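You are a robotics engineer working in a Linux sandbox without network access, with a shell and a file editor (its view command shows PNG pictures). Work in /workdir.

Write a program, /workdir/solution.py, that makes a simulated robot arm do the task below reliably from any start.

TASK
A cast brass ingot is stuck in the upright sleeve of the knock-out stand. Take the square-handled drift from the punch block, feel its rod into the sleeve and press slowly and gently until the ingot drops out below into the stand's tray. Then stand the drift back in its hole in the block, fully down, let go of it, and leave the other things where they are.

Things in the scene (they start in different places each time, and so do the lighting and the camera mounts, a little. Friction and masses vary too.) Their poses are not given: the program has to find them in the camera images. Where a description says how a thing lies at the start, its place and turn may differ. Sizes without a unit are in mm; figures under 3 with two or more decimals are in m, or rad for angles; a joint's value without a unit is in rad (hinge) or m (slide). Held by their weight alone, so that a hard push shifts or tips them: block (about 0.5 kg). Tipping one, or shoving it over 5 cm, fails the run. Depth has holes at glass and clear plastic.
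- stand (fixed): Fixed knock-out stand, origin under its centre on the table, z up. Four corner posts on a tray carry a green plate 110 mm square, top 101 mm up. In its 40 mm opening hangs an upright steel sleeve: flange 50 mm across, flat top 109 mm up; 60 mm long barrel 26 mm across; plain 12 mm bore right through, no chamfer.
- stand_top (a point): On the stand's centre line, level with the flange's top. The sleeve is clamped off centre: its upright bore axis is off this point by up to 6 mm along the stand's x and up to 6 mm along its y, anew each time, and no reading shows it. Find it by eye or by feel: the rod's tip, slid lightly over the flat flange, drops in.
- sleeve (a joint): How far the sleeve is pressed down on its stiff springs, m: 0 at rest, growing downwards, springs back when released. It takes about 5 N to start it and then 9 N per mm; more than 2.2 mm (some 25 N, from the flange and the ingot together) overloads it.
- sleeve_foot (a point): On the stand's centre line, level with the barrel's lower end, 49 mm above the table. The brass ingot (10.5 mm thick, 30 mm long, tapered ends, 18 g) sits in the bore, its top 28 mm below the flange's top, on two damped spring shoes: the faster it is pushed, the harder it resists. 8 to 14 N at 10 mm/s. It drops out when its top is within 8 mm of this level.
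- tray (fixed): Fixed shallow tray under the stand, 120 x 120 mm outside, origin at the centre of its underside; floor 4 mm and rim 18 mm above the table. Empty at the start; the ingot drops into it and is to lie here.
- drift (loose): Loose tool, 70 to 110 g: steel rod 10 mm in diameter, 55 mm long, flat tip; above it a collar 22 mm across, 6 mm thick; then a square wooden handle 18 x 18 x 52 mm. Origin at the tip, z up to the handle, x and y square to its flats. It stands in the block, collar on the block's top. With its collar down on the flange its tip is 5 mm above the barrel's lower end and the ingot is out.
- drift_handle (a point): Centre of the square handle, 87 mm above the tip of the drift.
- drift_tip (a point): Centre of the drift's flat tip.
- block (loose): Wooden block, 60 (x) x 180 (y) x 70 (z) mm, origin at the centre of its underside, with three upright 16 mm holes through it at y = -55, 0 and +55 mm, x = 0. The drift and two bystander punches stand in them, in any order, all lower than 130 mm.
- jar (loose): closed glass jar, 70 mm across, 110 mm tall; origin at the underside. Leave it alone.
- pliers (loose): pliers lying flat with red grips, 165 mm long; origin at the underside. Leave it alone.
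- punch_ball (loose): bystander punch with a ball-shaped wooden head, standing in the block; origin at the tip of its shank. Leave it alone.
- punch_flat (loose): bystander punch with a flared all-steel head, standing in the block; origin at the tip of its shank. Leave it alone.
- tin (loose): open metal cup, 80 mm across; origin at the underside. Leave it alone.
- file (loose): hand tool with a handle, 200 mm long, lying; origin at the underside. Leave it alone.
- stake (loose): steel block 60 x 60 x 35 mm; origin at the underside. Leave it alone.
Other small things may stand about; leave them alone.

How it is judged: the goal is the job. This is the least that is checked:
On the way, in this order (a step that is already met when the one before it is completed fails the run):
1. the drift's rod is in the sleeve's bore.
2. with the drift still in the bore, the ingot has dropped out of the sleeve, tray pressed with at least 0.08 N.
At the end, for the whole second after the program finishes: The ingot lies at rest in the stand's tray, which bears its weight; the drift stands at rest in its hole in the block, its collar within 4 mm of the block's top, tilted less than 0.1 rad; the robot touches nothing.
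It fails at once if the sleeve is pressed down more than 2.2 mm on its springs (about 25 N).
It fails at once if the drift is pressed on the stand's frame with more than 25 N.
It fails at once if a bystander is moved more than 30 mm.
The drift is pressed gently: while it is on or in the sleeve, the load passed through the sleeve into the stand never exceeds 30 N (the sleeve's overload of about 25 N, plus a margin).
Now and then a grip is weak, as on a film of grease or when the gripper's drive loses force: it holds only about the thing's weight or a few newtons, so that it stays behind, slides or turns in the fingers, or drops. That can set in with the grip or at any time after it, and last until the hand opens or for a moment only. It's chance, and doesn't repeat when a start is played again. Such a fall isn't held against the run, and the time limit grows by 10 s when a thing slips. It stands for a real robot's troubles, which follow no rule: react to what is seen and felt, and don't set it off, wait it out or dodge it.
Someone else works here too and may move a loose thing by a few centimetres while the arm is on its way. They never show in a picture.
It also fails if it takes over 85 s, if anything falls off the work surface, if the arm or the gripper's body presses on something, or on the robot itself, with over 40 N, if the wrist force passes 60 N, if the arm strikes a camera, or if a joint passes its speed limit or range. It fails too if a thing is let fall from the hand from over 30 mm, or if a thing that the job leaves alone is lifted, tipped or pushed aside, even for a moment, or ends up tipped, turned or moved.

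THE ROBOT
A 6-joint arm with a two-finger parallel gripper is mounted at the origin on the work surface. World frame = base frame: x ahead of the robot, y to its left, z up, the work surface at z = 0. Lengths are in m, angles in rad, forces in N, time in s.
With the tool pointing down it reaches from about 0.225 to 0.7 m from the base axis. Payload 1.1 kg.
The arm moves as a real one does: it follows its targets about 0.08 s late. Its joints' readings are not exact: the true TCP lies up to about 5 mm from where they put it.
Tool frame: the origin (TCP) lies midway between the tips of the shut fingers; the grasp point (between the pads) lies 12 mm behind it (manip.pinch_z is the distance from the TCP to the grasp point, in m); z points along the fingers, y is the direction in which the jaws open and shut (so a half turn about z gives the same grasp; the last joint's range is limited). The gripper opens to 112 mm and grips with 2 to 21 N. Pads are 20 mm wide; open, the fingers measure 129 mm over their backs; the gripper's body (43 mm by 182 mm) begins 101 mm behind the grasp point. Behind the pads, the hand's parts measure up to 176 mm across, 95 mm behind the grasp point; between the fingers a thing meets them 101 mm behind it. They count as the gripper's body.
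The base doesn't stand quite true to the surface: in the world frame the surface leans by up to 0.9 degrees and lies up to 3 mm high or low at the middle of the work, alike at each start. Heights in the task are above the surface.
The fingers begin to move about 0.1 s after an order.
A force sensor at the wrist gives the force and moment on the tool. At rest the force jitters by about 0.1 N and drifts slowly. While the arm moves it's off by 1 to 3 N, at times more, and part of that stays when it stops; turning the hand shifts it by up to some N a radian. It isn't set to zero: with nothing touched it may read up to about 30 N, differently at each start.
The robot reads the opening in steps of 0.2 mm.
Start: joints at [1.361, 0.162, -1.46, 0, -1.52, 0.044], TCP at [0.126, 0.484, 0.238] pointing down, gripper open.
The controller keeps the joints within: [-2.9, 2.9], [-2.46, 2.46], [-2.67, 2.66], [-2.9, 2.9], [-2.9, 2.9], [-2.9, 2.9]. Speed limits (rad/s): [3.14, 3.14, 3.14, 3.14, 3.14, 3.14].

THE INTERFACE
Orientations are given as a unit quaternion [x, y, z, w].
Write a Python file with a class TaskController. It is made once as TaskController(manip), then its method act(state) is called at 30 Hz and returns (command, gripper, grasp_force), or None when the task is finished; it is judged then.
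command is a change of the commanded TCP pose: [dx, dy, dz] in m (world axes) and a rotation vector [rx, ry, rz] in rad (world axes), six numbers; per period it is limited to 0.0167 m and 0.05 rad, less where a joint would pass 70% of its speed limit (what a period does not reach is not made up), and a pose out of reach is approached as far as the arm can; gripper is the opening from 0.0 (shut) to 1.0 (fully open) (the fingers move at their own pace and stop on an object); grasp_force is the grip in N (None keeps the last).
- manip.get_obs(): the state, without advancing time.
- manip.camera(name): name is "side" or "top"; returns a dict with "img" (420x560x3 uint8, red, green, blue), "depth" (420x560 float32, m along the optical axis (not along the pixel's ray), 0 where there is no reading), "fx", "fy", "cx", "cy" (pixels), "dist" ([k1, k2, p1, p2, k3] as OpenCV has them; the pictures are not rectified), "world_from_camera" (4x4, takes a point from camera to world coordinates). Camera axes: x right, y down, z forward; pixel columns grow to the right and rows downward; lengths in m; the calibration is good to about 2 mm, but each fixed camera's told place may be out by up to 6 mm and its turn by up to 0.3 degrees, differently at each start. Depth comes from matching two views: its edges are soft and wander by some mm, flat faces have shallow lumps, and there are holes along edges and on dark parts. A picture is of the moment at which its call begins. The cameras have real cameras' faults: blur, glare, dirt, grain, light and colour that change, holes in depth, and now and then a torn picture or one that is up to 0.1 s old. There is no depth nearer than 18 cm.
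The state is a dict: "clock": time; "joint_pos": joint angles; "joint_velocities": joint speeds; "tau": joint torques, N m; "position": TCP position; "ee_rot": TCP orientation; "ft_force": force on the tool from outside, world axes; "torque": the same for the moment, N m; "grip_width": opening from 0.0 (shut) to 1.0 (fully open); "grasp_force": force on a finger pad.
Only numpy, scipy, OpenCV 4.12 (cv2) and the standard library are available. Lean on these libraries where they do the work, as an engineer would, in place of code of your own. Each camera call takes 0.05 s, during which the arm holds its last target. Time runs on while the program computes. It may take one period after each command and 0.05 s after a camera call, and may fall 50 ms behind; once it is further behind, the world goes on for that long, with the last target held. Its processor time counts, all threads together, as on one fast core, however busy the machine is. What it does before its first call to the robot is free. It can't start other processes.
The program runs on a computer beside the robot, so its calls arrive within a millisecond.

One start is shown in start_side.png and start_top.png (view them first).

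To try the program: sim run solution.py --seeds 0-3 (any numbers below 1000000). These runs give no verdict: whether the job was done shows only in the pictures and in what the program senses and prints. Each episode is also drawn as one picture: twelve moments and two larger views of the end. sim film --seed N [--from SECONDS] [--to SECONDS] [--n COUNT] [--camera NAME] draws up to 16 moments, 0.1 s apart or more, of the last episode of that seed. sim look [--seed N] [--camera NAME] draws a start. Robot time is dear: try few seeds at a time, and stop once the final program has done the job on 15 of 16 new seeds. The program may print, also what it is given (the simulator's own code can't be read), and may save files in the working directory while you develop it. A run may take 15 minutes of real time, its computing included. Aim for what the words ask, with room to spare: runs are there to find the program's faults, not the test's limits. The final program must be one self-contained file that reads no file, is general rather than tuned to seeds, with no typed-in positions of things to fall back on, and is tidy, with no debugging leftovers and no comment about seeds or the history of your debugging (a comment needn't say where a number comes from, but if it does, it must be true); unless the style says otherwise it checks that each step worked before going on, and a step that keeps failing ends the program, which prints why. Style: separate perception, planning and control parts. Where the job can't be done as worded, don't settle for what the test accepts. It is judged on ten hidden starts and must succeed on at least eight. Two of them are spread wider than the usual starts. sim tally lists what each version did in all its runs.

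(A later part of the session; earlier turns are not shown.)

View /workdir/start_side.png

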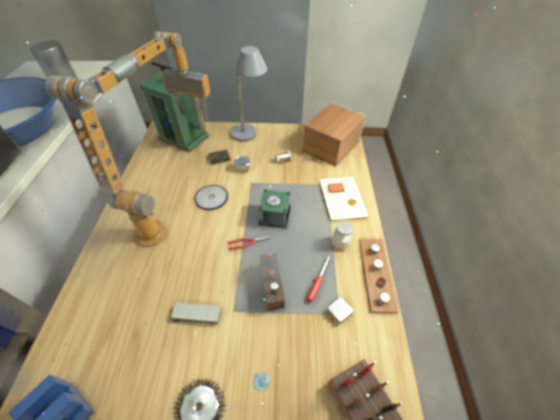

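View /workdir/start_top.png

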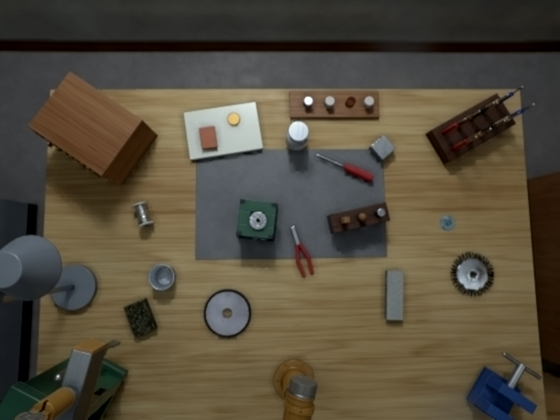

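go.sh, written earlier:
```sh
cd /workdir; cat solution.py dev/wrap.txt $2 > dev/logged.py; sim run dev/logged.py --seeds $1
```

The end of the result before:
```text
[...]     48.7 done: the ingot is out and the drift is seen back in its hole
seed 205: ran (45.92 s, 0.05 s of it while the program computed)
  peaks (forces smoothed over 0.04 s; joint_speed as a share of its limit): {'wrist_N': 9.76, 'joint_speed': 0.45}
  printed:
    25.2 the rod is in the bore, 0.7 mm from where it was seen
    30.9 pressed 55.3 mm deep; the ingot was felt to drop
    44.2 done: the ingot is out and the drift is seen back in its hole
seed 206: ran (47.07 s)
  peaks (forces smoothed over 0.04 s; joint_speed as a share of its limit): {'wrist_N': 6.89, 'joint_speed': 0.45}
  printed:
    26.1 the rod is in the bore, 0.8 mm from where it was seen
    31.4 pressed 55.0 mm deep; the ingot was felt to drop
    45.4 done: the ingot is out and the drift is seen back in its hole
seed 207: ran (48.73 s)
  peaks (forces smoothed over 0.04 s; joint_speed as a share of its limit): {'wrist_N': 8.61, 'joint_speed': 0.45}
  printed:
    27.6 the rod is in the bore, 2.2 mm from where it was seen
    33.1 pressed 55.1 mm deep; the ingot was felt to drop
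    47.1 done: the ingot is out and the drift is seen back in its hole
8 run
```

```bash
cd /workdir; cat > dev/moved.txt <<'E'

# test only: shove the block after the first pictures, then replay those pictures
_run=Job.run
def run(s):
    s.survey(); yield from s.see_block(); arm,L=s.arm,s.layout
    old=[s.eyes.look('top',4),s.side_view,s.eyes.look('top',4)]; home,rot=arm.target.copy(),arm.target_rot
    d=unit(s.block.yaw+np.pi/2); b=s.block.centre; arm.opening=0
    yield from arm.move(L.point(b+d*.125,.2),L.pointing_down(s.block.yaw),speed=.4,swing=True)
    yield from arm.move(L.point(b+d*.125,.03)); yield from arm.move(L.point(b+d*.077,.03),speed=.04); yield from arm.move(L.point(b+d*.125,.03))
    yield from arm.move(L.point(b+d*.125,.23)); yield from arm.move(home,rot,speed=.4,swing=True); yield from arm.wait(.3)
    print('shoved by',find_block(s.eyes.look('top',4)).centre-b)
    look=s.eyes.look; s.eyes.look=lambda *a: old.pop(0) if old else look(*a)
    yield from _run(s)
Job.run=run
_pb=Job.put_back
def pb(s):
    s.handle=s.handle+[.02,.015]; s.hole_when_taken=s.hole_when_taken+[.022,.013]
    yield from _pb(s)
Job.put_back=pb
E
sh dev/go.sh 9 dev/moved.txt; sh dev/go.sh 2 dev/drop.txt
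```

```text
seed 9: ran (56.35 s, 0.05 s of it while the program computed)
  peaks (forces smoothed over 0.04 s; joint_speed as a share of its limit): {'wrist_N': 10.15, 'joint_speed': 0.45}
  printed:
    8.8 shoved by [ 0.00543243 -0.02155063]
    11.5 taking the drift: the block has been moved
    36.5 the rod is in the bore, 1.4 mm from where it was seen
    41.8 pressed 54.9 mm deep; the ingot was felt to drop
    54.7 done: the ingot is out and the drift is seen back in its hole
    54.7 data/run_48_-10.pkl
seed 9 drawn, picture: /workdir/pics/film_62_9.png
1 run
seed 2: ran (80.57 s, 0.15 s of it while the program computed)
  peaks (forces smoothed over 0.04 s; joint_speed as a share of its limit): {'wrist_N': 9.44, 'joint_speed': 0.55}
  printed:
    20.1 INJECT 20.0833
    20.2 20.2 PAD 0.0
    20.5 the drift has dropped out of the fingers
    20.5 20.5 PAD 0.0
    22.1 the drift is lying down; standing it in its hole
    59.8 the rod is in the bore, 0.5 mm from where it was seen
    65.3 pressed 54.9 mm deep; the ingot was felt to drop
    78.8 done: the ingot is out and the drift is seen back in its hole
    78.8 data/run_56_11.pkl
seed 2 drawn, picture: /workdir/pics/film_63_2.png
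1 run
```

```bash
cd /workdir; sed -n '1,/^# -* Control/p' solution.py; grep -n "note\|NOW\|seed" solution.py; wc -l solution.py
```

```text
"""Knock a brass ingot out of a sleeve with a drift, then stand the drift back in its block.

Perception turns camera pictures into places, Planning turns places into hand poses and paths,
Control moves the arm and feels for contact, and the Job puts the steps in order and checks them.
Whatever takes time is a generator that yields once per control period.
"""
from dataclasses import dataclass

import cv2
import numpy as np
from scipy import optimize, special
from scipy.spatial import cKDTree
from scipy.spatial.transform import Rotation

BLOCK_SIZE = np.array([0.060, 0.180])
BLOCK_TOP = 0.070
HOLE_PITCH = 0.055
PLATE_WIDTH = 0.110
PLATE_TOP = 0.101
FLANGE_TOP = 0.109
FLANGE_RADIUS = 0.025
BORE_RADIUS = 0.006
INGOT_DEPTH = 0.028
ROD_LENGTH = 0.055
COLLAR_TOP = 0.061
DRIFT_LENGTH = 0.113
HANDLE_LENGTH = 0.052
HANDLE_WIDTH = 0.018
HANDLE_TOP = BLOCK_TOP - ROD_LENGTH + DRIFT_LENGTH
# Rod, collar and handle: start and end from the tip, and half width.
DRIFT_PARTS = ((0.0, ROD_LENGTH, 0.005), (ROD_LENGTH, COLLAR_TOP, 0.011), (COLLAR_TOP, DRIFT_LENGTH, 0.009))
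LYING_PITCH = 0.11      # a lying drift rests on its tip and its collar
OVERHEAD = 0.21         # in the work area only the arm is higher than this

PERIOD = 1 / 30
MAX_OPENING = 0.112
GRIP_FORCE = 21.0
Z = np.array([0.0, 0.0, 1.0])


class StepFailed(Exception):
    """A step did not have the effect it should have."""


class DriftLost(Exception):
    """The fingers have closed on nothing while they should hold the drift."""


def unit(angle):
    return np.array([np.cos(angle), np.sin(angle)])


def bearing(point):
    return np.arctan2(point[1], point[0])


def turn(angle):
    return np.column_stack([unit(angle), unit(angle + np.pi / 2)])


def wrap(angle, period):
    return (angle + period / 2) % period - period / 2


# ---------------------------------------------------------------- Perception

class Camera:
    """Geometry of one fixed camera."""

    def __init__(self, shot):
        self.matrix = np.array([[shot["fx"], 0, shot["cx"]], [0, shot["fy"], shot["cy"]], [0, 0, 1.0]])
        self.dist = np.asarray(shot["dist"], float)
        pose = np.asarray(shot["world_from_camera"], float)
        self.rot, self.eye = pose[:3, :3], pose[:3, 3]
        rows, cols = shot["depth"].shape
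        pixels = np.dstack(np.meshgrid(np.arange(cols, dtype=float), np.arange(rows, dtype=float)))
        flat = cv2.undistortPoints(pixels.reshape(-1, 1, 2), self.matrix, self.dist)
        self.rays = (np.dstack([flat.reshape(rows, cols, 2), np.ones((rows, cols))]) @ self.rot.T).astype(np.float32)

    def project(self, points):
        local = (points.reshape(-1, 3) - self.eye) @ self.rot
        pixels, _ = cv2.projectPoints(local, np.zeros(3), np.zeros(3), self.matrix, self.dist)
        return pixels.reshape(points.shape[:-1] + (2,)).astype(np.float32)


class Table:
    """The work surface as a plane in world coordinates."""

    def __init__(self, points):
        points = points[(np.hypot(points[:, 0], points[:, 1]) < 0.75) & (points[:, 0] > 0.15)
                        & (abs(points[:, 2]) < 0.025)]
        design = np.c_[points[:, :2], np.ones(len(points))]
        keep = np.ones(len(points), bool)
        for tolerance in (0.010, 0.005, 0.003, 0.003):
            fit = np.linalg.lstsq(design[keep], points[keep, 2], rcond=None)[0]
            keep = abs(design @ fit - points[:, 2]) < tolerance
        self.slope, self.offset = fit[:2], fit[2]
        self.up = np.append(-self.slope, 1.0) / np.hypot(1.0, np.linalg.norm(self.slope))

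    def height(self, points):
        return points[..., 2] - points[..., :2] @ self.slope - self.offset

    def point(self, xy, height):
        xy = np.asarray(xy)
        return np.concatenate([xy, (xy @ self.slope + self.offset + height)[..., None]], axis=-1)


class View:
    """Several shots of one camera merged against grain and torn pictures."""

    def __init__(self, camera, shots, table=None):
        self.camera = camera
        images = [s["img"].astype(np.float32) for s in shots]
        self.image = self._trimmed_mean([im * (100.0 / im.mean()) for im in images])
        depths = np.stack([s["depth"] for s in shots])
        count = (depths > 0).sum(axis=0)
        self.valid = 2 * count > len(shots)
        depth = depths.sum(axis=0) / np.maximum(count, 1).astype(np.float32)
        self.points = camera.rays * depth[..., None] + camera.eye.astype(np.float32)
        self.table = table or Table(self.points[::3, ::3][self.valid[::3, ::3]])
        self.heights = np.where(self.valid, self.table.height(self.points), -1.0).astype(np.float32)

    @staticmethod
    def _trimmed_mean(images):
        """Mean of the images without each pixel's lowest and highest value."""
        stack = np.stack(images)
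        return (stack.sum(axis=0) - stack.min(axis=0) - stack.max(axis=0)) / (len(images) - 2)

    def patch(self, centre, height, half, step, layer=None):
        """Colours (or another layer) on a level square above the table, and the offsets of its cells."""
        ticks = np.arange(-half, half + step / 2, step)
        offsets = np.dstack(np.meshgrid(ticks, ticks, indexing="ij"))
        pixels = self.camera.project(self.table.point(centre + offsets, height))
        layer, method = (self.image, cv2.INTER_CUBIC) if layer is None else (layer, cv2.INTER_LINEAR)
        return cv2.remap(layer, pixels, None, method), offsets

    def on_level(self, mask, height):
        """Where the rays of the masked pixels meet a level above the table."""
        rays, eye = self.camera.rays[mask], self.camera.eye
        along = (height - self.table.height(eye)) / (rays[:, 2] - rays[:, :2] @ self.table.slope)
        return eye[:2] + rays[:, :2] * along[:, None]

    def blobs(self, low, high, min_pixels):
        """Masks of the connected things in the arm's reach whose tops lie between two heights."""
        x, y = self.points[..., 0], self.points[..., 1]
        mask = (self.heights > low) & (self.heights < high) & (x > 0.1) & (x * x + y * y < 0.8 ** 2)
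        mask = cv2.morphologyEx(mask.astype(np.uint8), cv2.MORPH_CLOSE, np.ones((3, 3), np.uint8))
        count, labels, stats, _ = cv2.connectedComponentsWithStats(mask, connectivity=4)
        return [labels == i for i in range(1, count) if stats[i, cv2.CC_STAT_AREA] >= min_pixels]


def soft(distance, blur):
    """A blurred edge: 1 well inside (positive distance), 0 well outside."""
    return special.ndtr(distance / blur)


def paint_error(layers, colours, weight):
    """What is left of a patch after painting the layers in their best-fitting colours."""
    design = np.stack(layers, axis=-1).reshape(-1, len(layers)) * weight.reshape(-1, 1)
    target = colours.reshape(-1, 3) * weight.reshape(-1, 1)
    paint = np.linalg.solve(design.T @ design + 1e-3 * np.eye(len(layers)), design.T @ target)
    return (design @ paint - target).ravel()


def fit_rectangle(xy, size):
    """Centre, direction of the first side and mismatch of a rectangle around filled points."""
    centre, sides, degrees = cv2.minAreaRect(xy.astype(np.float32))
    yaw = np.radians(degrees) + (np.pi / 2 if sides[0] > sides[1] else 0.0)
    return np.array(centre), wrap(yaw, np.pi), abs(np.sort(sides) - size).max()


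@dataclass
class Block:
    centre: np.ndarray
    yaw: float

    def hole(self, slot):
        return self.centre + slot * HOLE_PITCH * unit(self.yaw + np.pi / 2)


def find_block(view):
    """The punch block, a 60 x 180 mm top 70 mm up; None unless it is in full view."""
    best = None
    for mask in view.blobs(0.045, 0.140, 500):
        heights = view.heights[mask & view.valid]
        if abs(np.median(heights) - BLOCK_TOP) > 0.008:
            continue
        top = mask & (view.heights > 0.050) & (view.heights < 0.085)
        centre, yaw, mismatch = fit_rectangle(view.on_level(top, BLOCK_TOP), BLOCK_SIZE)
        if mismatch < 0.018 and (best is None or mismatch < best[0]):
            best = mismatch, Block(centre, yaw)
    if best is None:
        return None
    block = best[1]
    heights, offsets = view.patch(block.centre, BLOCK_TOP, 0.105, 0.005, view.heights)
    outline = (abs(offsets @ turn(block.yaw)) < BLOCK_SIZE / 2 + 0.005).all(axis=-1)
    return block if (heights[outline] > OVERHEAD).mean() < 0.03 else None


def top_height(view, xy):
    """Height of the top of what stands at a place."""
    near = np.linalg.norm(view.points[..., :2] - xy, axis=-1) < 0.014
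    heights = np.sort(view.heights[near & view.valid & (view.heights < OVERHEAD)])
    return heights[-12:].mean() if len(heights) else 0.0


def drift_slot(view, block):
    """Which hole (-1, 0 or 1) the drift stands in: its handle is taller than the other heads."""
    return max((-1, 0, 1), key=lambda slot: top_height(view, block.hole(slot)))


def find_handle(view, near):
    """Centre and turn of the square top of the standing drift's handle."""
    top = (np.linalg.norm(view.points[..., :2] - near, axis=-1) < 0.018) & (abs(view.heights - HANDLE_TOP) < 0.014)
    if top.sum() < 6:
        return None
    guess = view.on_level(top, HANDLE_TOP).mean(axis=0)
    colours, offsets = view.patch(guess, HANDLE_TOP, 0.021, 0.0015)
    eye = view.camera.eye
    sweep = (eye[:2] - guess) * HANDLE_LENGTH / (view.table.height(eye) - HANDLE_TOP + HANDLE_LENGTH)
    weight = soft(0.018 - np.linalg.norm(offsets, axis=-1), 0.002)
    half, blur = HANDLE_WIDTH / 2, 0.002

    def error(pose):
        axes = turn(pose[2])
        local, shift = (offsets - pose[:2] * 1e-3) @ axes, sweep @ axes
        face = soft(half - abs(local), blur).prod(axis=-1)
        layers = [np.ones_like(face), face, offsets[..., 0] * 50 * (1 - face), offsets[..., 1] * 50 * (1 - face)]
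        for i in (0, 1):
            out = local[..., i] * np.sign(shift[i]) - half
            share = np.clip(out / max(abs(shift[i]), 1e-4), 0, 1)
            across = soft(half - abs(local[..., 1 - i] - share * shift[1 - i]), blur)
            layers.append((soft(out, blur) - soft(out - abs(shift[i]), blur)) * across)
        return paint_error(layers, colours, weight)

    fits = [optimize.least_squares(error, [0.0, 0.0, yaw], x_scale=[1, 1, 0.1], max_nfev=12, ftol=1e-3)
            for yaw in np.radians([-30, 0, 30])]
    pose = min(fits, key=lambda fit: fit.cost).x
    return guess + pose[:2] * 1e-3, wrap(pose[2], np.pi / 2)


def find_bore(view):
    """Centre of the sleeve's flange, a bright ring on the stand's green plate."""
    for mask in view.blobs(0.085, 0.125, 700):
        centre, _, mismatch = fit_rectangle(view.on_level(mask, PLATE_TOP), PLATE_WIDTH)
        red, green, blue = np.median(view.image[mask], axis=0)
        if mismatch < 0.020 and green > 1.1 * red:
            break
    else:
        return None
    colours, offsets = view.patch(centre, FLANGE_TOP, 0.042, 0.0015)
    steel = colours[..., 0]
    steel = np.minimum(steel, np.percentile(steel, 85))[..., None].repeat(3, axis=-1)
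    weight = soft(0.040 - np.linalg.norm(offsets, axis=-1), 0.002)

    def error(shift):
        radius = np.linalg.norm(offsets - shift * 1e-3, axis=-1)
        layers = [np.ones_like(radius), soft(FLANGE_RADIUS - radius, 0.002), soft(BORE_RADIUS - radius, 0.002)]
        return paint_error(layers, steel, weight)

    return centre + optimize.least_squares(error, [0.0, 0.0], ftol=1e-4).x * 1e-3


def find_hole(view, near):
    """Centre of the dark mouth of an empty hole in the block, or the given place if none shows there."""
    colours, offsets = view.patch(near, BLOCK_TOP, 0.018, 0.0015)
    weight = soft(0.016 - np.linalg.norm(offsets, axis=-1), 0.002)

    def error(shift):
        mouth = soft(0.007 - np.linalg.norm(offsets - shift * 1e-3, axis=-1), 0.002)
        return paint_error([np.ones_like(mouth), mouth, offsets[..., 0] * 50, offsets[..., 1] * 50], colours, weight)

    shift = optimize.least_squares(error, [0.0, 0.0], ftol=1e-4).x * 1e-3
    return near + shift if np.linalg.norm(shift) < 0.006 else near


@dataclass
class FallenDrift:
    tip: np.ndarray
    heading: float      # direction from the handle to the tip
    floor: float        # height of what it lies on

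    def along(self, distance):
        return self.tip - distance * unit(self.heading)


def find_fallen_drift(before, view):
    """The drift lying down: a new ridge of its shape where an earlier view had none."""
    rise = np.where(before.valid & view.valid, view.heights - before.heights, 0).astype(np.float32)
    rise[(rise > 0.035) | (rise < 0) | (before.heights > HANDLE_TOP)] = 0
    mask = (cv2.GaussianBlur(rise, (0, 0), 1.0) > 0.006) & (np.linalg.norm(view.points[..., :2], axis=-1) < 0.7)
    count, labels, stats, _ = cv2.connectedComponentsWithStats(mask.astype(np.uint8))
    candidates = [labels == i for i in range(1, count) if 60 < stats[i, cv2.CC_STAT_AREA] < 600]
    fits = [fit_fallen_drift(before, view, rise, blob & view.valid & before.valid) for blob in candidates]
    mismatch, drift = min(fits, key=lambda fit: fit[0], default=(1.0, None))
    return drift if mismatch < 0.5 else None


def fit_fallen_drift(before, view, rise, blob):
    """Fits the lying drift's outline to one ridge, first by height and then by colour."""
    floor = float(np.median(before.heights[blob]))
    level = floor + HANDLE_WIDTH * 0.8
    to_tip = COLLAR_TOP + 0.010         # from the ridge's centre of bulk
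    xy = view.on_level(blob, level)
    centre = np.average(xy, axis=0, weights=rise[blob] + 1e-6)
    lengthwise = bearing(np.linalg.svd(xy - centre, full_matrices=False)[2][0])
    ridge, offsets = view.patch(centre, level, 0.090, 0.003, rise)

    def parts(pose, blur):
        local = (offsets - pose[:2] * 1e-3) @ turn(pose[2])
        from_tip = to_tip - local[..., 0]
        return [soft(from_tip - start, blur) * soft(end - from_tip, blur) * soft(half - abs(local[..., 1]), blur)
                for start, end, half in DRIFT_PARTS]

    def profile(pose):
        return sum(2 * half * part for (_, _, half), part in zip(DRIFT_PARTS, parts(pose, 0.004)))

    def height_error(pose):
        model = profile(pose)
        return (model - ridge).ravel() * (model + 0.002).ravel() ** 0.25

    best = min((optimize.least_squares(height_error, [0.0, 0.0, lengthwise + flip], x_scale=[1, 1, 0.02], gtol=None,
                                       max_nfev=12) for flip in (0, np.pi)), key=lambda fit: fit.cost)
    near, model = sum(parts(best.x, 0.007)), profile(best.x)
    mismatch = np.sqrt((near * (model - ridge) ** 2).sum() / (near * model ** 2).sum())

    colours, background = (v.patch(centre, level, 0.090, 0.003)[0] for v in (view, before))

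    def colour_error(pose):
        layers = parts(pose, 0.002)
        return paint_error(layers + [(1 - sum(layers)) * background.mean(axis=-1) / 100], colours, np.sqrt(near))

    leeway = np.array([5.0, 5.0, 0.12])
    pose = optimize.least_squares(colour_error, best.x, x_scale=[1, 1, 0.02], max_nfev=12,
                                  bounds=(best.x - leeway, best.x + leeway)).x
    return mismatch, FallenDrift(centre + pose[:2] * 1e-3 + to_tip * unit(pose[2]), pose[2], floor)


def block_has_moved(before, after, block):
    """Compares two side views at the block's outline, where neither the hand nor the heads come in."""
    local = (before.points[..., :2] - block.centre) @ turn(block.yaw)
    near = (abs(local) < BLOCK_SIZE / 2 + 0.070).all(axis=-1) & before.valid & after.valid
    low = np.maximum(before.heights, after.heights) < BLOCK_TOP + 0.008
    changed = (near & low & (abs(before.heights - after.heights) > 0.013)).astype(np.uint8)
    return cv2.morphologyEx(changed, cv2.MORPH_OPEN, np.ones((2, 2), np.uint8)).sum() > 35


class Eyes:
    """Takes merged views; each camera keeps the table plane of its own first view."""

    def __init__(self, manip):
        self.manip = manip
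        self.cameras, self.tables = {}, {}

    def look(self, name, shots=3):
        pictures = [self.manip.camera(name) for _ in range(shots)]
        if name not in self.cameras:
            self.cameras[name] = Camera(pictures[0])
        view = View(self.cameras[name], pictures, self.tables.get(name))
        self.tables[name] = view.table
        return view


# ------------------------------------------------------------------ Planning

def timing(cruise, ramp):
    """Share of the way done in each period of a move that speeds up and slows down smoothly.

    The move would take `cruise` seconds at full speed and needs `ramp` seconds to reach it.
    """
    if cruise < ramp:
        cruise = ramp = max(np.sqrt(cruise * ramp), 0.12)
    t = np.arange(PERIOD / 2, cruise + ramp, PERIOD)
    speed = np.sin(np.pi / 2 * np.clip(np.minimum(t, cruise + ramp - t) / ramp, 0, 1)) ** 2
    return np.cumsum(speed) / speed.sum()


class Layout:
    """Turns places seen by the top camera into poses in the arm's own readings."""

    STRETCH = 0.009     # measured: the arm reads distances this much longer than the camera does

    def __init__(self, table, middle):
        self.table, self.middle = table, middle
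        self.up = table.up
        self.shift = np.zeros(3)

    def point(self, xy, height):
        """A point seen at a height above the table."""
        return self.table.point(xy + self.STRETCH * (xy - self.middle), height) + self.shift

    def height(self, point):
        return self.table.height(point - self.shift)

    def at_height(self, point, height):
        """The point on the same upright line at another height."""
        return point + self.up * (height - self.height(point))

    def pointing_down(self, yaw, pitch=0.0):
        """Hand square to the table; a pitch swings the fingers towards the hand's x axis."""
        x = np.append(unit(yaw), 0.0)
        x -= self.up * (x @ self.up)
        x /= np.linalg.norm(x)
        square = Rotation.from_matrix(np.column_stack([x, np.cross(x, self.up), -self.up]))
        return square * Rotation.from_rotvec([0.0, pitch, 0.0])


def grip_yaw(handle_yaw, block, present_yaw, places):
    """Hand yaw on the flats that face across the block, with the last joint in range at all places."""
    across = block.yaw + np.pi / 2 + wrap(handle_yaw - block.yaw, np.pi / 2)
    options = [across + k * np.pi for k in range(-2, 3)]
    usable = [yaw for yaw in options if all(abs(bearing(p) - yaw) < 2.5 for p in places)]
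    return min(usable, key=lambda yaw: abs(yaw - present_yaw))


def viewpoint(block, other):
    """A place for the hand, towards the other thing, from which it does not hide the block."""
    side = np.sign(bearing(other) - bearing(block))
    return 0.40 * unit(bearing(block) + 0.7 * side)


def lying_yaws(heading, handle, spot, side):
    """Hand yaws that pick up a lying drift and lay it along the arm's swing, its tip to the given side.

    The third value is +1 if the tip then points along the hand's x axis and -1 if against it.
    """
    change = np.clip(wrap(side * np.pi / 2 - (heading - bearing(handle)), 2 * np.pi), -2.4, 2.4)
    start = wrap(heading - bearing(handle), np.pi)
    if abs(start + change) > 2.2:
        start -= np.copysign(np.pi, start + change)
    pick_yaw = bearing(handle) + start
    return pick_yaw, bearing(spot) + start + change, np.sign(np.cos(pick_yaw - heading))


def clear_spot(views, near):
    """A bare place on the table, with nothing tall around it, where the hand has room to lean over."""
    points = np.concatenate([v.points[v.valid & (v.heights > 0.009) & (v.heights < 0.15)] for v in views])
    tall = views[0].table.height(points) > 0.040
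    spots = np.array([r * unit(a) for r in np.arange(0.30, 0.56, 0.02) for a in np.arange(-0.7, 0.71, 0.05)])
    room = np.minimum(cKDTree(points[:, :2]).query(spots)[0] - 0.085, cKDTree(points[tall, :2]).query(spots)[0] - 0.15)
    best = np.argmax(np.minimum(room, 0.01) - 0.02 * np.linalg.norm(spots - near, axis=1))
    if room[best] < -0.02:
        raise StepFailed("there is no room to turn the drift upright")
    return spots[best]


def swing_path(start, end):
    """Path that swings about the base and so never cuts in close to it."""
    a, b = ([np.hypot(*p[:2]), bearing(p), p[2]] for p in (start, end))

    def point(u):
        radius, angle, z = np.add(a, np.subtract(b, a) * u)
        return np.append(radius * unit(angle), z)

    return point


def spiral(reach, pitch):
    """Sideways offsets, one per period, that wind out to a radius at up to 12 mm/s.

    The inner turns lie closer than the pitch, since the arm follows small circles less exactly.
    """
    angle, radius = 0.0, pitch / 2
    while radius <= reach:
        step = min(0.012 / radius, 4.5) * PERIOD
        angle += step
        radius += pitch * min(0.5 + radius / 0.009, 1.0) * step / (2 * np.pi)
        yield radius * unit(angle)


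def middle_from_touches(first, second):
    """Each touch is (hand place, distance to the handle's middle); only one side suits both."""
    pairs = [(first[0] + i * first[1], second[0] + j * second[1]) for i in (-1, 1) for j in (-1, 1)]
    a, b = min(pairs, key=lambda pair: abs(pair[0] - pair[1]))
    if abs(a - b) > 0.004:
        raise StepFailed("two touches of the handle do not agree")
    return (a + b) / 2


# ------------------------------------------------------------------- Control
1137 solution.py
```

```bash
cd /workdir; cat > dev/marg.py <<'E'
import sys,pickle,glob; sys.path.insert(0,'.')
from solution import *
from scipy import ndimage as ni
R=[]
for f in sorted(glob.glob('data/many_*')+glob.glob('data/cap*')):
    d=pickle.load(open(f,'rb')); v=View(Camera(d['top'][0]),d['top']); b=find_block(v); bo=find_bore(v); r=[]
    allm=v.heights>.045
    for m in v.blobs(.085,.125,700):
        c,_,mm=fit_rectangle(v.on_level(m,PLATE_TOP),PLATE_WIDTH)
        if np.linalg.norm(c-bo)<.02: col=np.median(v.image[m],0); r+=[mm*1e3,col[1]/col[0],m.sum(),ni.distance_transform_edt(~m)[(v.heights>.085)&~ni.binary_dilation(m,iterations=2)&~ni.binary_fill_holes(m)].min()]
    for m in v.blobs(.045,.14,500):
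        t=m&(v.heights>.05)&(v.heights<.085)
        if t.sum()<50: continue
        c,_,mm=fit_rectangle(v.on_level(t,BLOCK_TOP),BLOCK_SIZE)
        if np.linalg.norm(c-b.centre)<.01: r+=[mm*1e3,np.median(v.heights[m&v.valid])*1e3,ni.distance_transform_edt(~m)[allm&~ni.binary_dilation(m,iterations=2)].min()]
    R.append(r)
R=np.array(R); np.set_printoptions(suppress=True,precision=2); print('plate mismatch, g/r, px, gap px | block mismatch, median h, gap px'); print(R.min(0)); print(np.median(R,0)); print(R.max(0))
E
python3 dev/marg.py
```

```text
plate mismatch, g/r, px, gap px | block mismatch, median h, gap px
[   0.86    1.12 1101.     18.44    0.26   68.57   22.67]
[   4.24    1.48 1194.5    48.38    2.67   69.41   47.41]
[   6.89    1.97 1280.     88.46    6.64   70.     72.42]
```

```bash
cd /workdir; python3 - <<'E'
s=open('solution.py').read()
a='''    for mask in view.blobs(0.085, 0.125, 700):
        centre, _, mismatch = fit_rectangle(view.on_level(mask, PLATE_TOP), PLATE_WIDTH)
        red, green, blue = np.median(view.image[mask], axis=0)
        if mismatch < 0.020 and green > 1.1 * red:
            break
    else:
        return None
'''
b='''    plates = []
    for mask in view.blobs(0.085, 0.125, 700):
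        centre, _, mismatch = fit_rectangle(view.on_level(mask, PLATE_TOP), PLATE_WIDTH)
        red, green, _ = np.median(view.image[mask], axis=0)
        if mismatch < 0.020:
            plates.append((green / red, centre))
    if not plates:
        return None
    _, centre = max(plates, key=lambda plate: plate[0])
'''
assert a in s; s=s.replace(a,b); open('solution.py','w').write(s)
E
python3 dev/marg.py | tail -3; sim run solution.py --seeds 300-307 | grep -v drawn
```

```text
[   0.86    1.12 1101.     18.44    0.26   68.57   22.67]
[   4.24    1.48 1194.5    48.38    2.67   69.41   47.41]
[   6.89    1.97 1280.     88.46    6.64   70.     72.42]
seed 300: ran (45.2 s)
  peaks (forces smoothed over 0.04 s; joint_speed as a share of its limit): {'wrist_N': 9.18, 'joint_speed': 0.45}
  printed:
    the rod is in the bore, 2.1 mm from where it was seen
    pressed 55.8 mm deep; the ingot was felt to drop
    done: the ingot is out and the drift is seen back in its hole
seed 301: ran (47.3 s)
  peaks (forces smoothed over 0.04 s; joint_speed as a share of its limit): {'wrist_N': 8.54, 'joint_speed': 0.45}
  printed:
    the rod is in the bore, 3.3 mm from where it was seen
    pressed 55.0 mm deep; the ingot was felt to drop
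    done: the ingot is out and the drift is seen back in its hole
seed 302: ran (45.8 s)
  peaks (forces smoothed over 0.04 s; joint_speed as a share of its limit): {'wrist_N': 9.13, 'joint_speed': 0.45}
  printed:
    the rod is in the bore, 3.3 mm from where it was seen
    pressed 55.1 mm deep; the ingot was felt to drop
    done: the ingot is out and the drift is seen back in its hole
seed 303: ran (47.15 s, 0.05 s of it while the program computed)
  peaks (forces smoothed over 0.04 s; joint_speed as a share of its limit): {'wrist_N': 8.47, 'joint_speed': 0.45}
  printed:
    the grip is weak; gripping again
    the rod is in the bore, 1.2 mm from where it was seen
    pressed 55.1 mm deep; the ingot was felt to drop
    done: the ingot is out and the drift is seen back in its hole
seed 304: ran (46.35 s, 0.05 s of it while the program computed)
  peaks (forces smoothed over 0.04 s; joint_speed as a share of its limit): {'wrist_N': 8.01, 'joint_speed': 0.45}
  printed:
    the rod is in the bore, 0.2 mm from where it was seen
    pressed 55.3 mm deep; the ingot was felt to drop
    done: the ingot is out and the drift is seen back in its hole
seed 305: ran (49.39 s, 0.06 s of it while the program computed)
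  peaks (forces smoothed over 0.04 s; joint_speed as a share of its limit): {'wrist_N': 8.69, 'joint_speed': 0.45}
  printed:
    the rod is in the bore, 1.6 mm from where it was seen
    pressed 51.4 mm deep; the ingot was felt to drop
    the drift has slipped in the fingers; gripping again
    the grip is weak; gripping again
    done: the ingot is out and the drift is seen back in its hole
seed 306: ran (50.1 s)
  peaks (forces smoothed over 0.04 s; joint_speed as a share of its limit): {'wrist_N': 9.32, 'joint_speed': 0.45}
  printed:
    the grip is weak; gripping again
    the rod is in the bore, 4.7 mm from where it was seen
    pressed 55.1 mm deep; the ingot was felt to drop
    done: the ingot is out and the drift is seen back in its hole
seed 307: ran (48.5 s, 0.13 s of it while the program computed)
  peaks (forces smoothed over 0.04 s; joint_speed as a share of its limit): {'wrist_N': 9.14, 'joint_speed': 0.45}
  printed:
    the rod is in the bore, 3.3 mm from where it was seen
    pressed 55.1 mm deep; the ingot was felt to drop
    done: the ingot is out and the drift is seen back in its hole
8 run
```

```bash
cd /workdir; rm -f data/run_*; sh dev/go.sh 305 | grep -v drawn; python3 dev/plot.py data/run_*.pkl 20 38
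```

```bash
cd /workdir; sim run solution.py --seeds 308-315
```

```text
seed 305: ran (45.23 s)
  peaks (forces smoothed over 0.04 s; joint_speed as a share of its limit): {'wrist_N': 8.77, 'joint_speed': 0.46}
  printed:
    24.5 the rod is in the bore, 1.6 mm from where it was seen
    29.9 pressed 54.2 mm deep; the ingot was felt to drop
    43.6 done: the ingot is out and the drift is seen back in its hole
    43.6 data/run_50_-5.pkl
1 run
```

```text
seed 308: ran (45.66 s, 0.06 s of it while the program computed)
  peaks (forces smoothed over 0.04 s; joint_speed as a share of its limit): {'wrist_N': 8.86, 'joint_speed': 0.45}
  printed:
    the rod is in the bore, 2.0 mm from where it was seen
    pressed 54.0 mm deep; the ingot was felt to drop
    done: the ingot is out and the drift is seen back in its hole
seed 309: ran (44.63 s)
  peaks (forces smoothed over 0.04 s; joint_speed as a share of its limit): {'wrist_N': 8.4, 'joint_speed': 0.45}
  printed:
    the rod is in the bore, 0.3 mm from where it was seen
    pressed 54.9 mm deep; the ingot was felt to drop
    done: the ingot is out and the drift is seen back in its hole
seed 310: ran (44.83 s)
  peaks (forces smoothed over 0.04 s; joint_speed as a share of its limit): {'wrist_N': 8.15, 'joint_speed': 0.45}
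  printed:
    the rod is in the bore, 0.2 mm from where it was seen
    pressed 54.9 mm deep; the ingot was felt to drop
    done: the ingot is out and the drift is seen back in its hole
seed 311: ran (45.93 s)
  peaks (forces smoothed over 0.04 s; joint_speed as a share of its limit): {'wrist_N': 8.77, 'joint_speed': 0.45}
  printed:
    the rod is in the bore, 0.3 mm from where it was seen
    pressed 55.0 mm deep; the ingot was felt to drop
    done: the ingot is out and the drift is seen back in its hole
seed 312: ran (46.18 s, 0.05 s of it while the program computed)
  peaks (forces smoothed over 0.04 s; joint_speed as a share of its limit): {'wrist_N': 7.2, 'joint_speed': 0.45}
  printed:
    the rod is in the bore, 1.3 mm from where it was seen
    pressed 55.0 mm deep; the ingot was felt to drop
    done: the ingot is out and the drift is seen back in its hole
seed 313: ran (44.73 s)
  peaks (forces smoothed over 0.04 s; joint_speed as a share of its limit): {'wrist_N': 8.7, 'joint_speed': 0.46}
  printed:
    the rod is in the bore, 0.3 mm from where it was seen
    pressed 55.8 mm deep; the ingot was felt to drop
    done: the ingot is out and the drift is seen back in its hole
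seed 314: ran (47.2 s, 0.07 s of it while the program computed)
  peaks (forces smoothed over 0.04 s; joint_speed as a share of its limit): {'wrist_N': 9.56, 'joint_speed': 0.45}
  printed:
    the rod is in the bore, 2.2 mm from where it was seen
    pressed 55.1 mm deep; the ingot was felt to drop
    done: the ingot is out and the drift is seen back in its hole
seed 315: ran (47.1 s, 0.1 s of it while the program computed)
  peaks (forces smoothed over 0.04 s; joint_speed as a share of its limit): {'wrist_N': 9.02, 'joint_speed': 0.45}
  printed:
    the rod is in the bore, 2.9 mm from where it was seen
    pressed 55.0 mm deep; the ingot was felt to drop
    done: the ingot is out and the drift is seen back in its hole
seed 308 drawn, picture: /workdir/pics/film_80_308.png
seed 309 drawn, picture: /workdir/pics/film_80_309.png
seed 310 drawn, picture: /workdir/pics/film_80_310.png
seed 311 drawn, picture: /workdir/pics/film_80_311.png
seed 312 drawn, picture: /workdir/pics/film_80_312.png
seed 313 drawn, picture: /workdir/pics/film_80_313.png
seed 314 drawn, picture: /workdir/pics/film_80_314.png
seed 315 drawn, picture: /workdir/pics/film_80_315.png
8 run
```

View /workdir/pics/film_80_314.png

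```bash
cd /workdir; sim tally; grep -n "open(\|pickle\|seed" solution.py; rm -rf __pycache__
```

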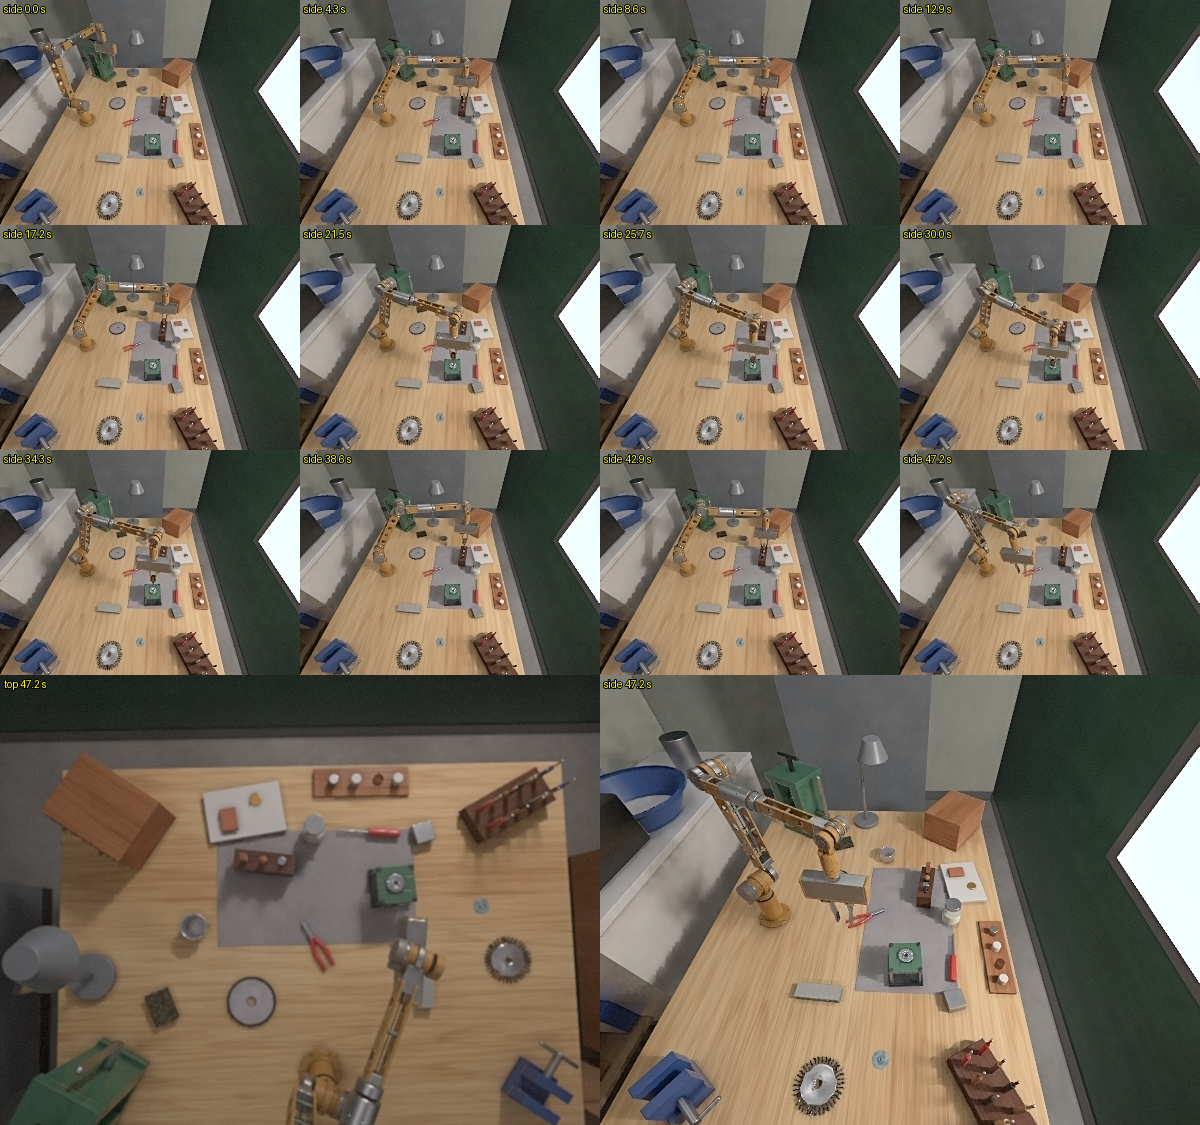

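```text
versions 1-1: 8 runs
version 2, dev/exp1.py: 1 runs, on seeds 0; peak wrist force 6 N, highest fall 0 mm, largest shift of a thing to be left alone 0 mm
version 3, dev/logged.py: 2 runs, on seeds 0-1; peak wrist force 13 N, highest fall 12 mm, largest shift of a thing to be left alone 75 mm
version 4, dev/logged.py: 1 runs, on seeds 0; peak wrist force 6 N, highest fall 0 mm, largest shift of a thing to be left alone 0 mm
version 5, dev/logged.py: 6 runs, on seeds 2-7; peak wrist force 9 N, highest fall 14 mm, largest shift of a thing to be left alone 47 mm
version 6, dev/cap.py: 32 runs, on seeds 100-131; peak wrist force 0 N, highest fall 0 mm, largest shift of a thing to be left alone 0 mm
version 7, dev/logged.py: 2 runs, on seeds 3-4; peak wrist force 9 N, highest fall 108 mm, largest shift of a thing to be left alone 47 mm
version 8, dev/logged.py: 1 runs, on seeds 8; peak wrist force 6 N, highest fall 0 mm, largest shift of a thing to be left alone 0 mm
version 9, dev/logged.py: 8 runs, on seeds 200-207; peak wrist force 10 N, highest fall 17 mm, largest shift of a thing to be left alone 47 mm
version 10, dev/logged.py: 1 runs, on seeds 9; peak wrist force 10 N, highest fall 8 mm, largest shift of a thing to be left alone 47 mm
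version 11, dev/logged.py: 1 runs, on seeds 2; peak wrist force 9 N, highest fall 106 mm, largest shift of a thing to be left alone 47 mm
version 12, solution.py as it stands: 16 runs, on seeds 300-315; peak wrist force 10 N, highest fall 15 mm, largest shift of a thing to be left alone 47 mm
version 13, dev/logged.py: 1 runs, on seeds 305; peak wrist force 9 N, highest fall 17 mm, largest shift of a thing to be left alone 47 mm
```

```bash
cd /workdir; python3 -B - <<'E'
import pickle,glob
from solution import *
log,p=pickle.load(open(glob.glob('data/run_*')[0],'rb')); top=[c for t,n,c in p if n=='top']; cam=Camera(top[0])
a=View(cam,top[:4]); b=View(cam,top[-4:],a.table)
d=np.clip(abs(a.image-b.image)*4,0,255)
cv2.imwrite('pics/z.png',cv2.resize(np.hstack([a.image*1.2,b.image*1.2,d])[...,::-1].clip(0,255).astype('u1'),None,fx=1.15,fy=1.15))
print((find_block(b).centre-find_block(a).centre)*1e3)
E
```

View /workdir/pics/z.png

```text
[0.29098988 1.16509199]
```

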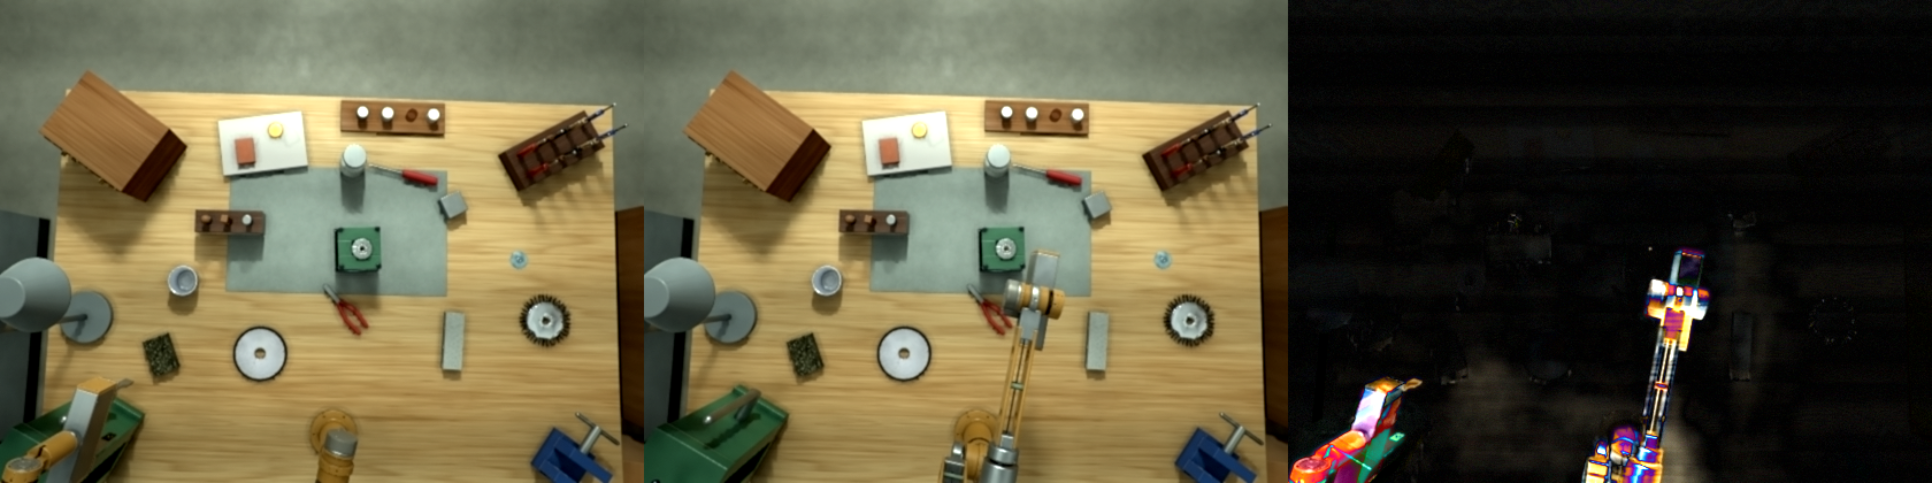

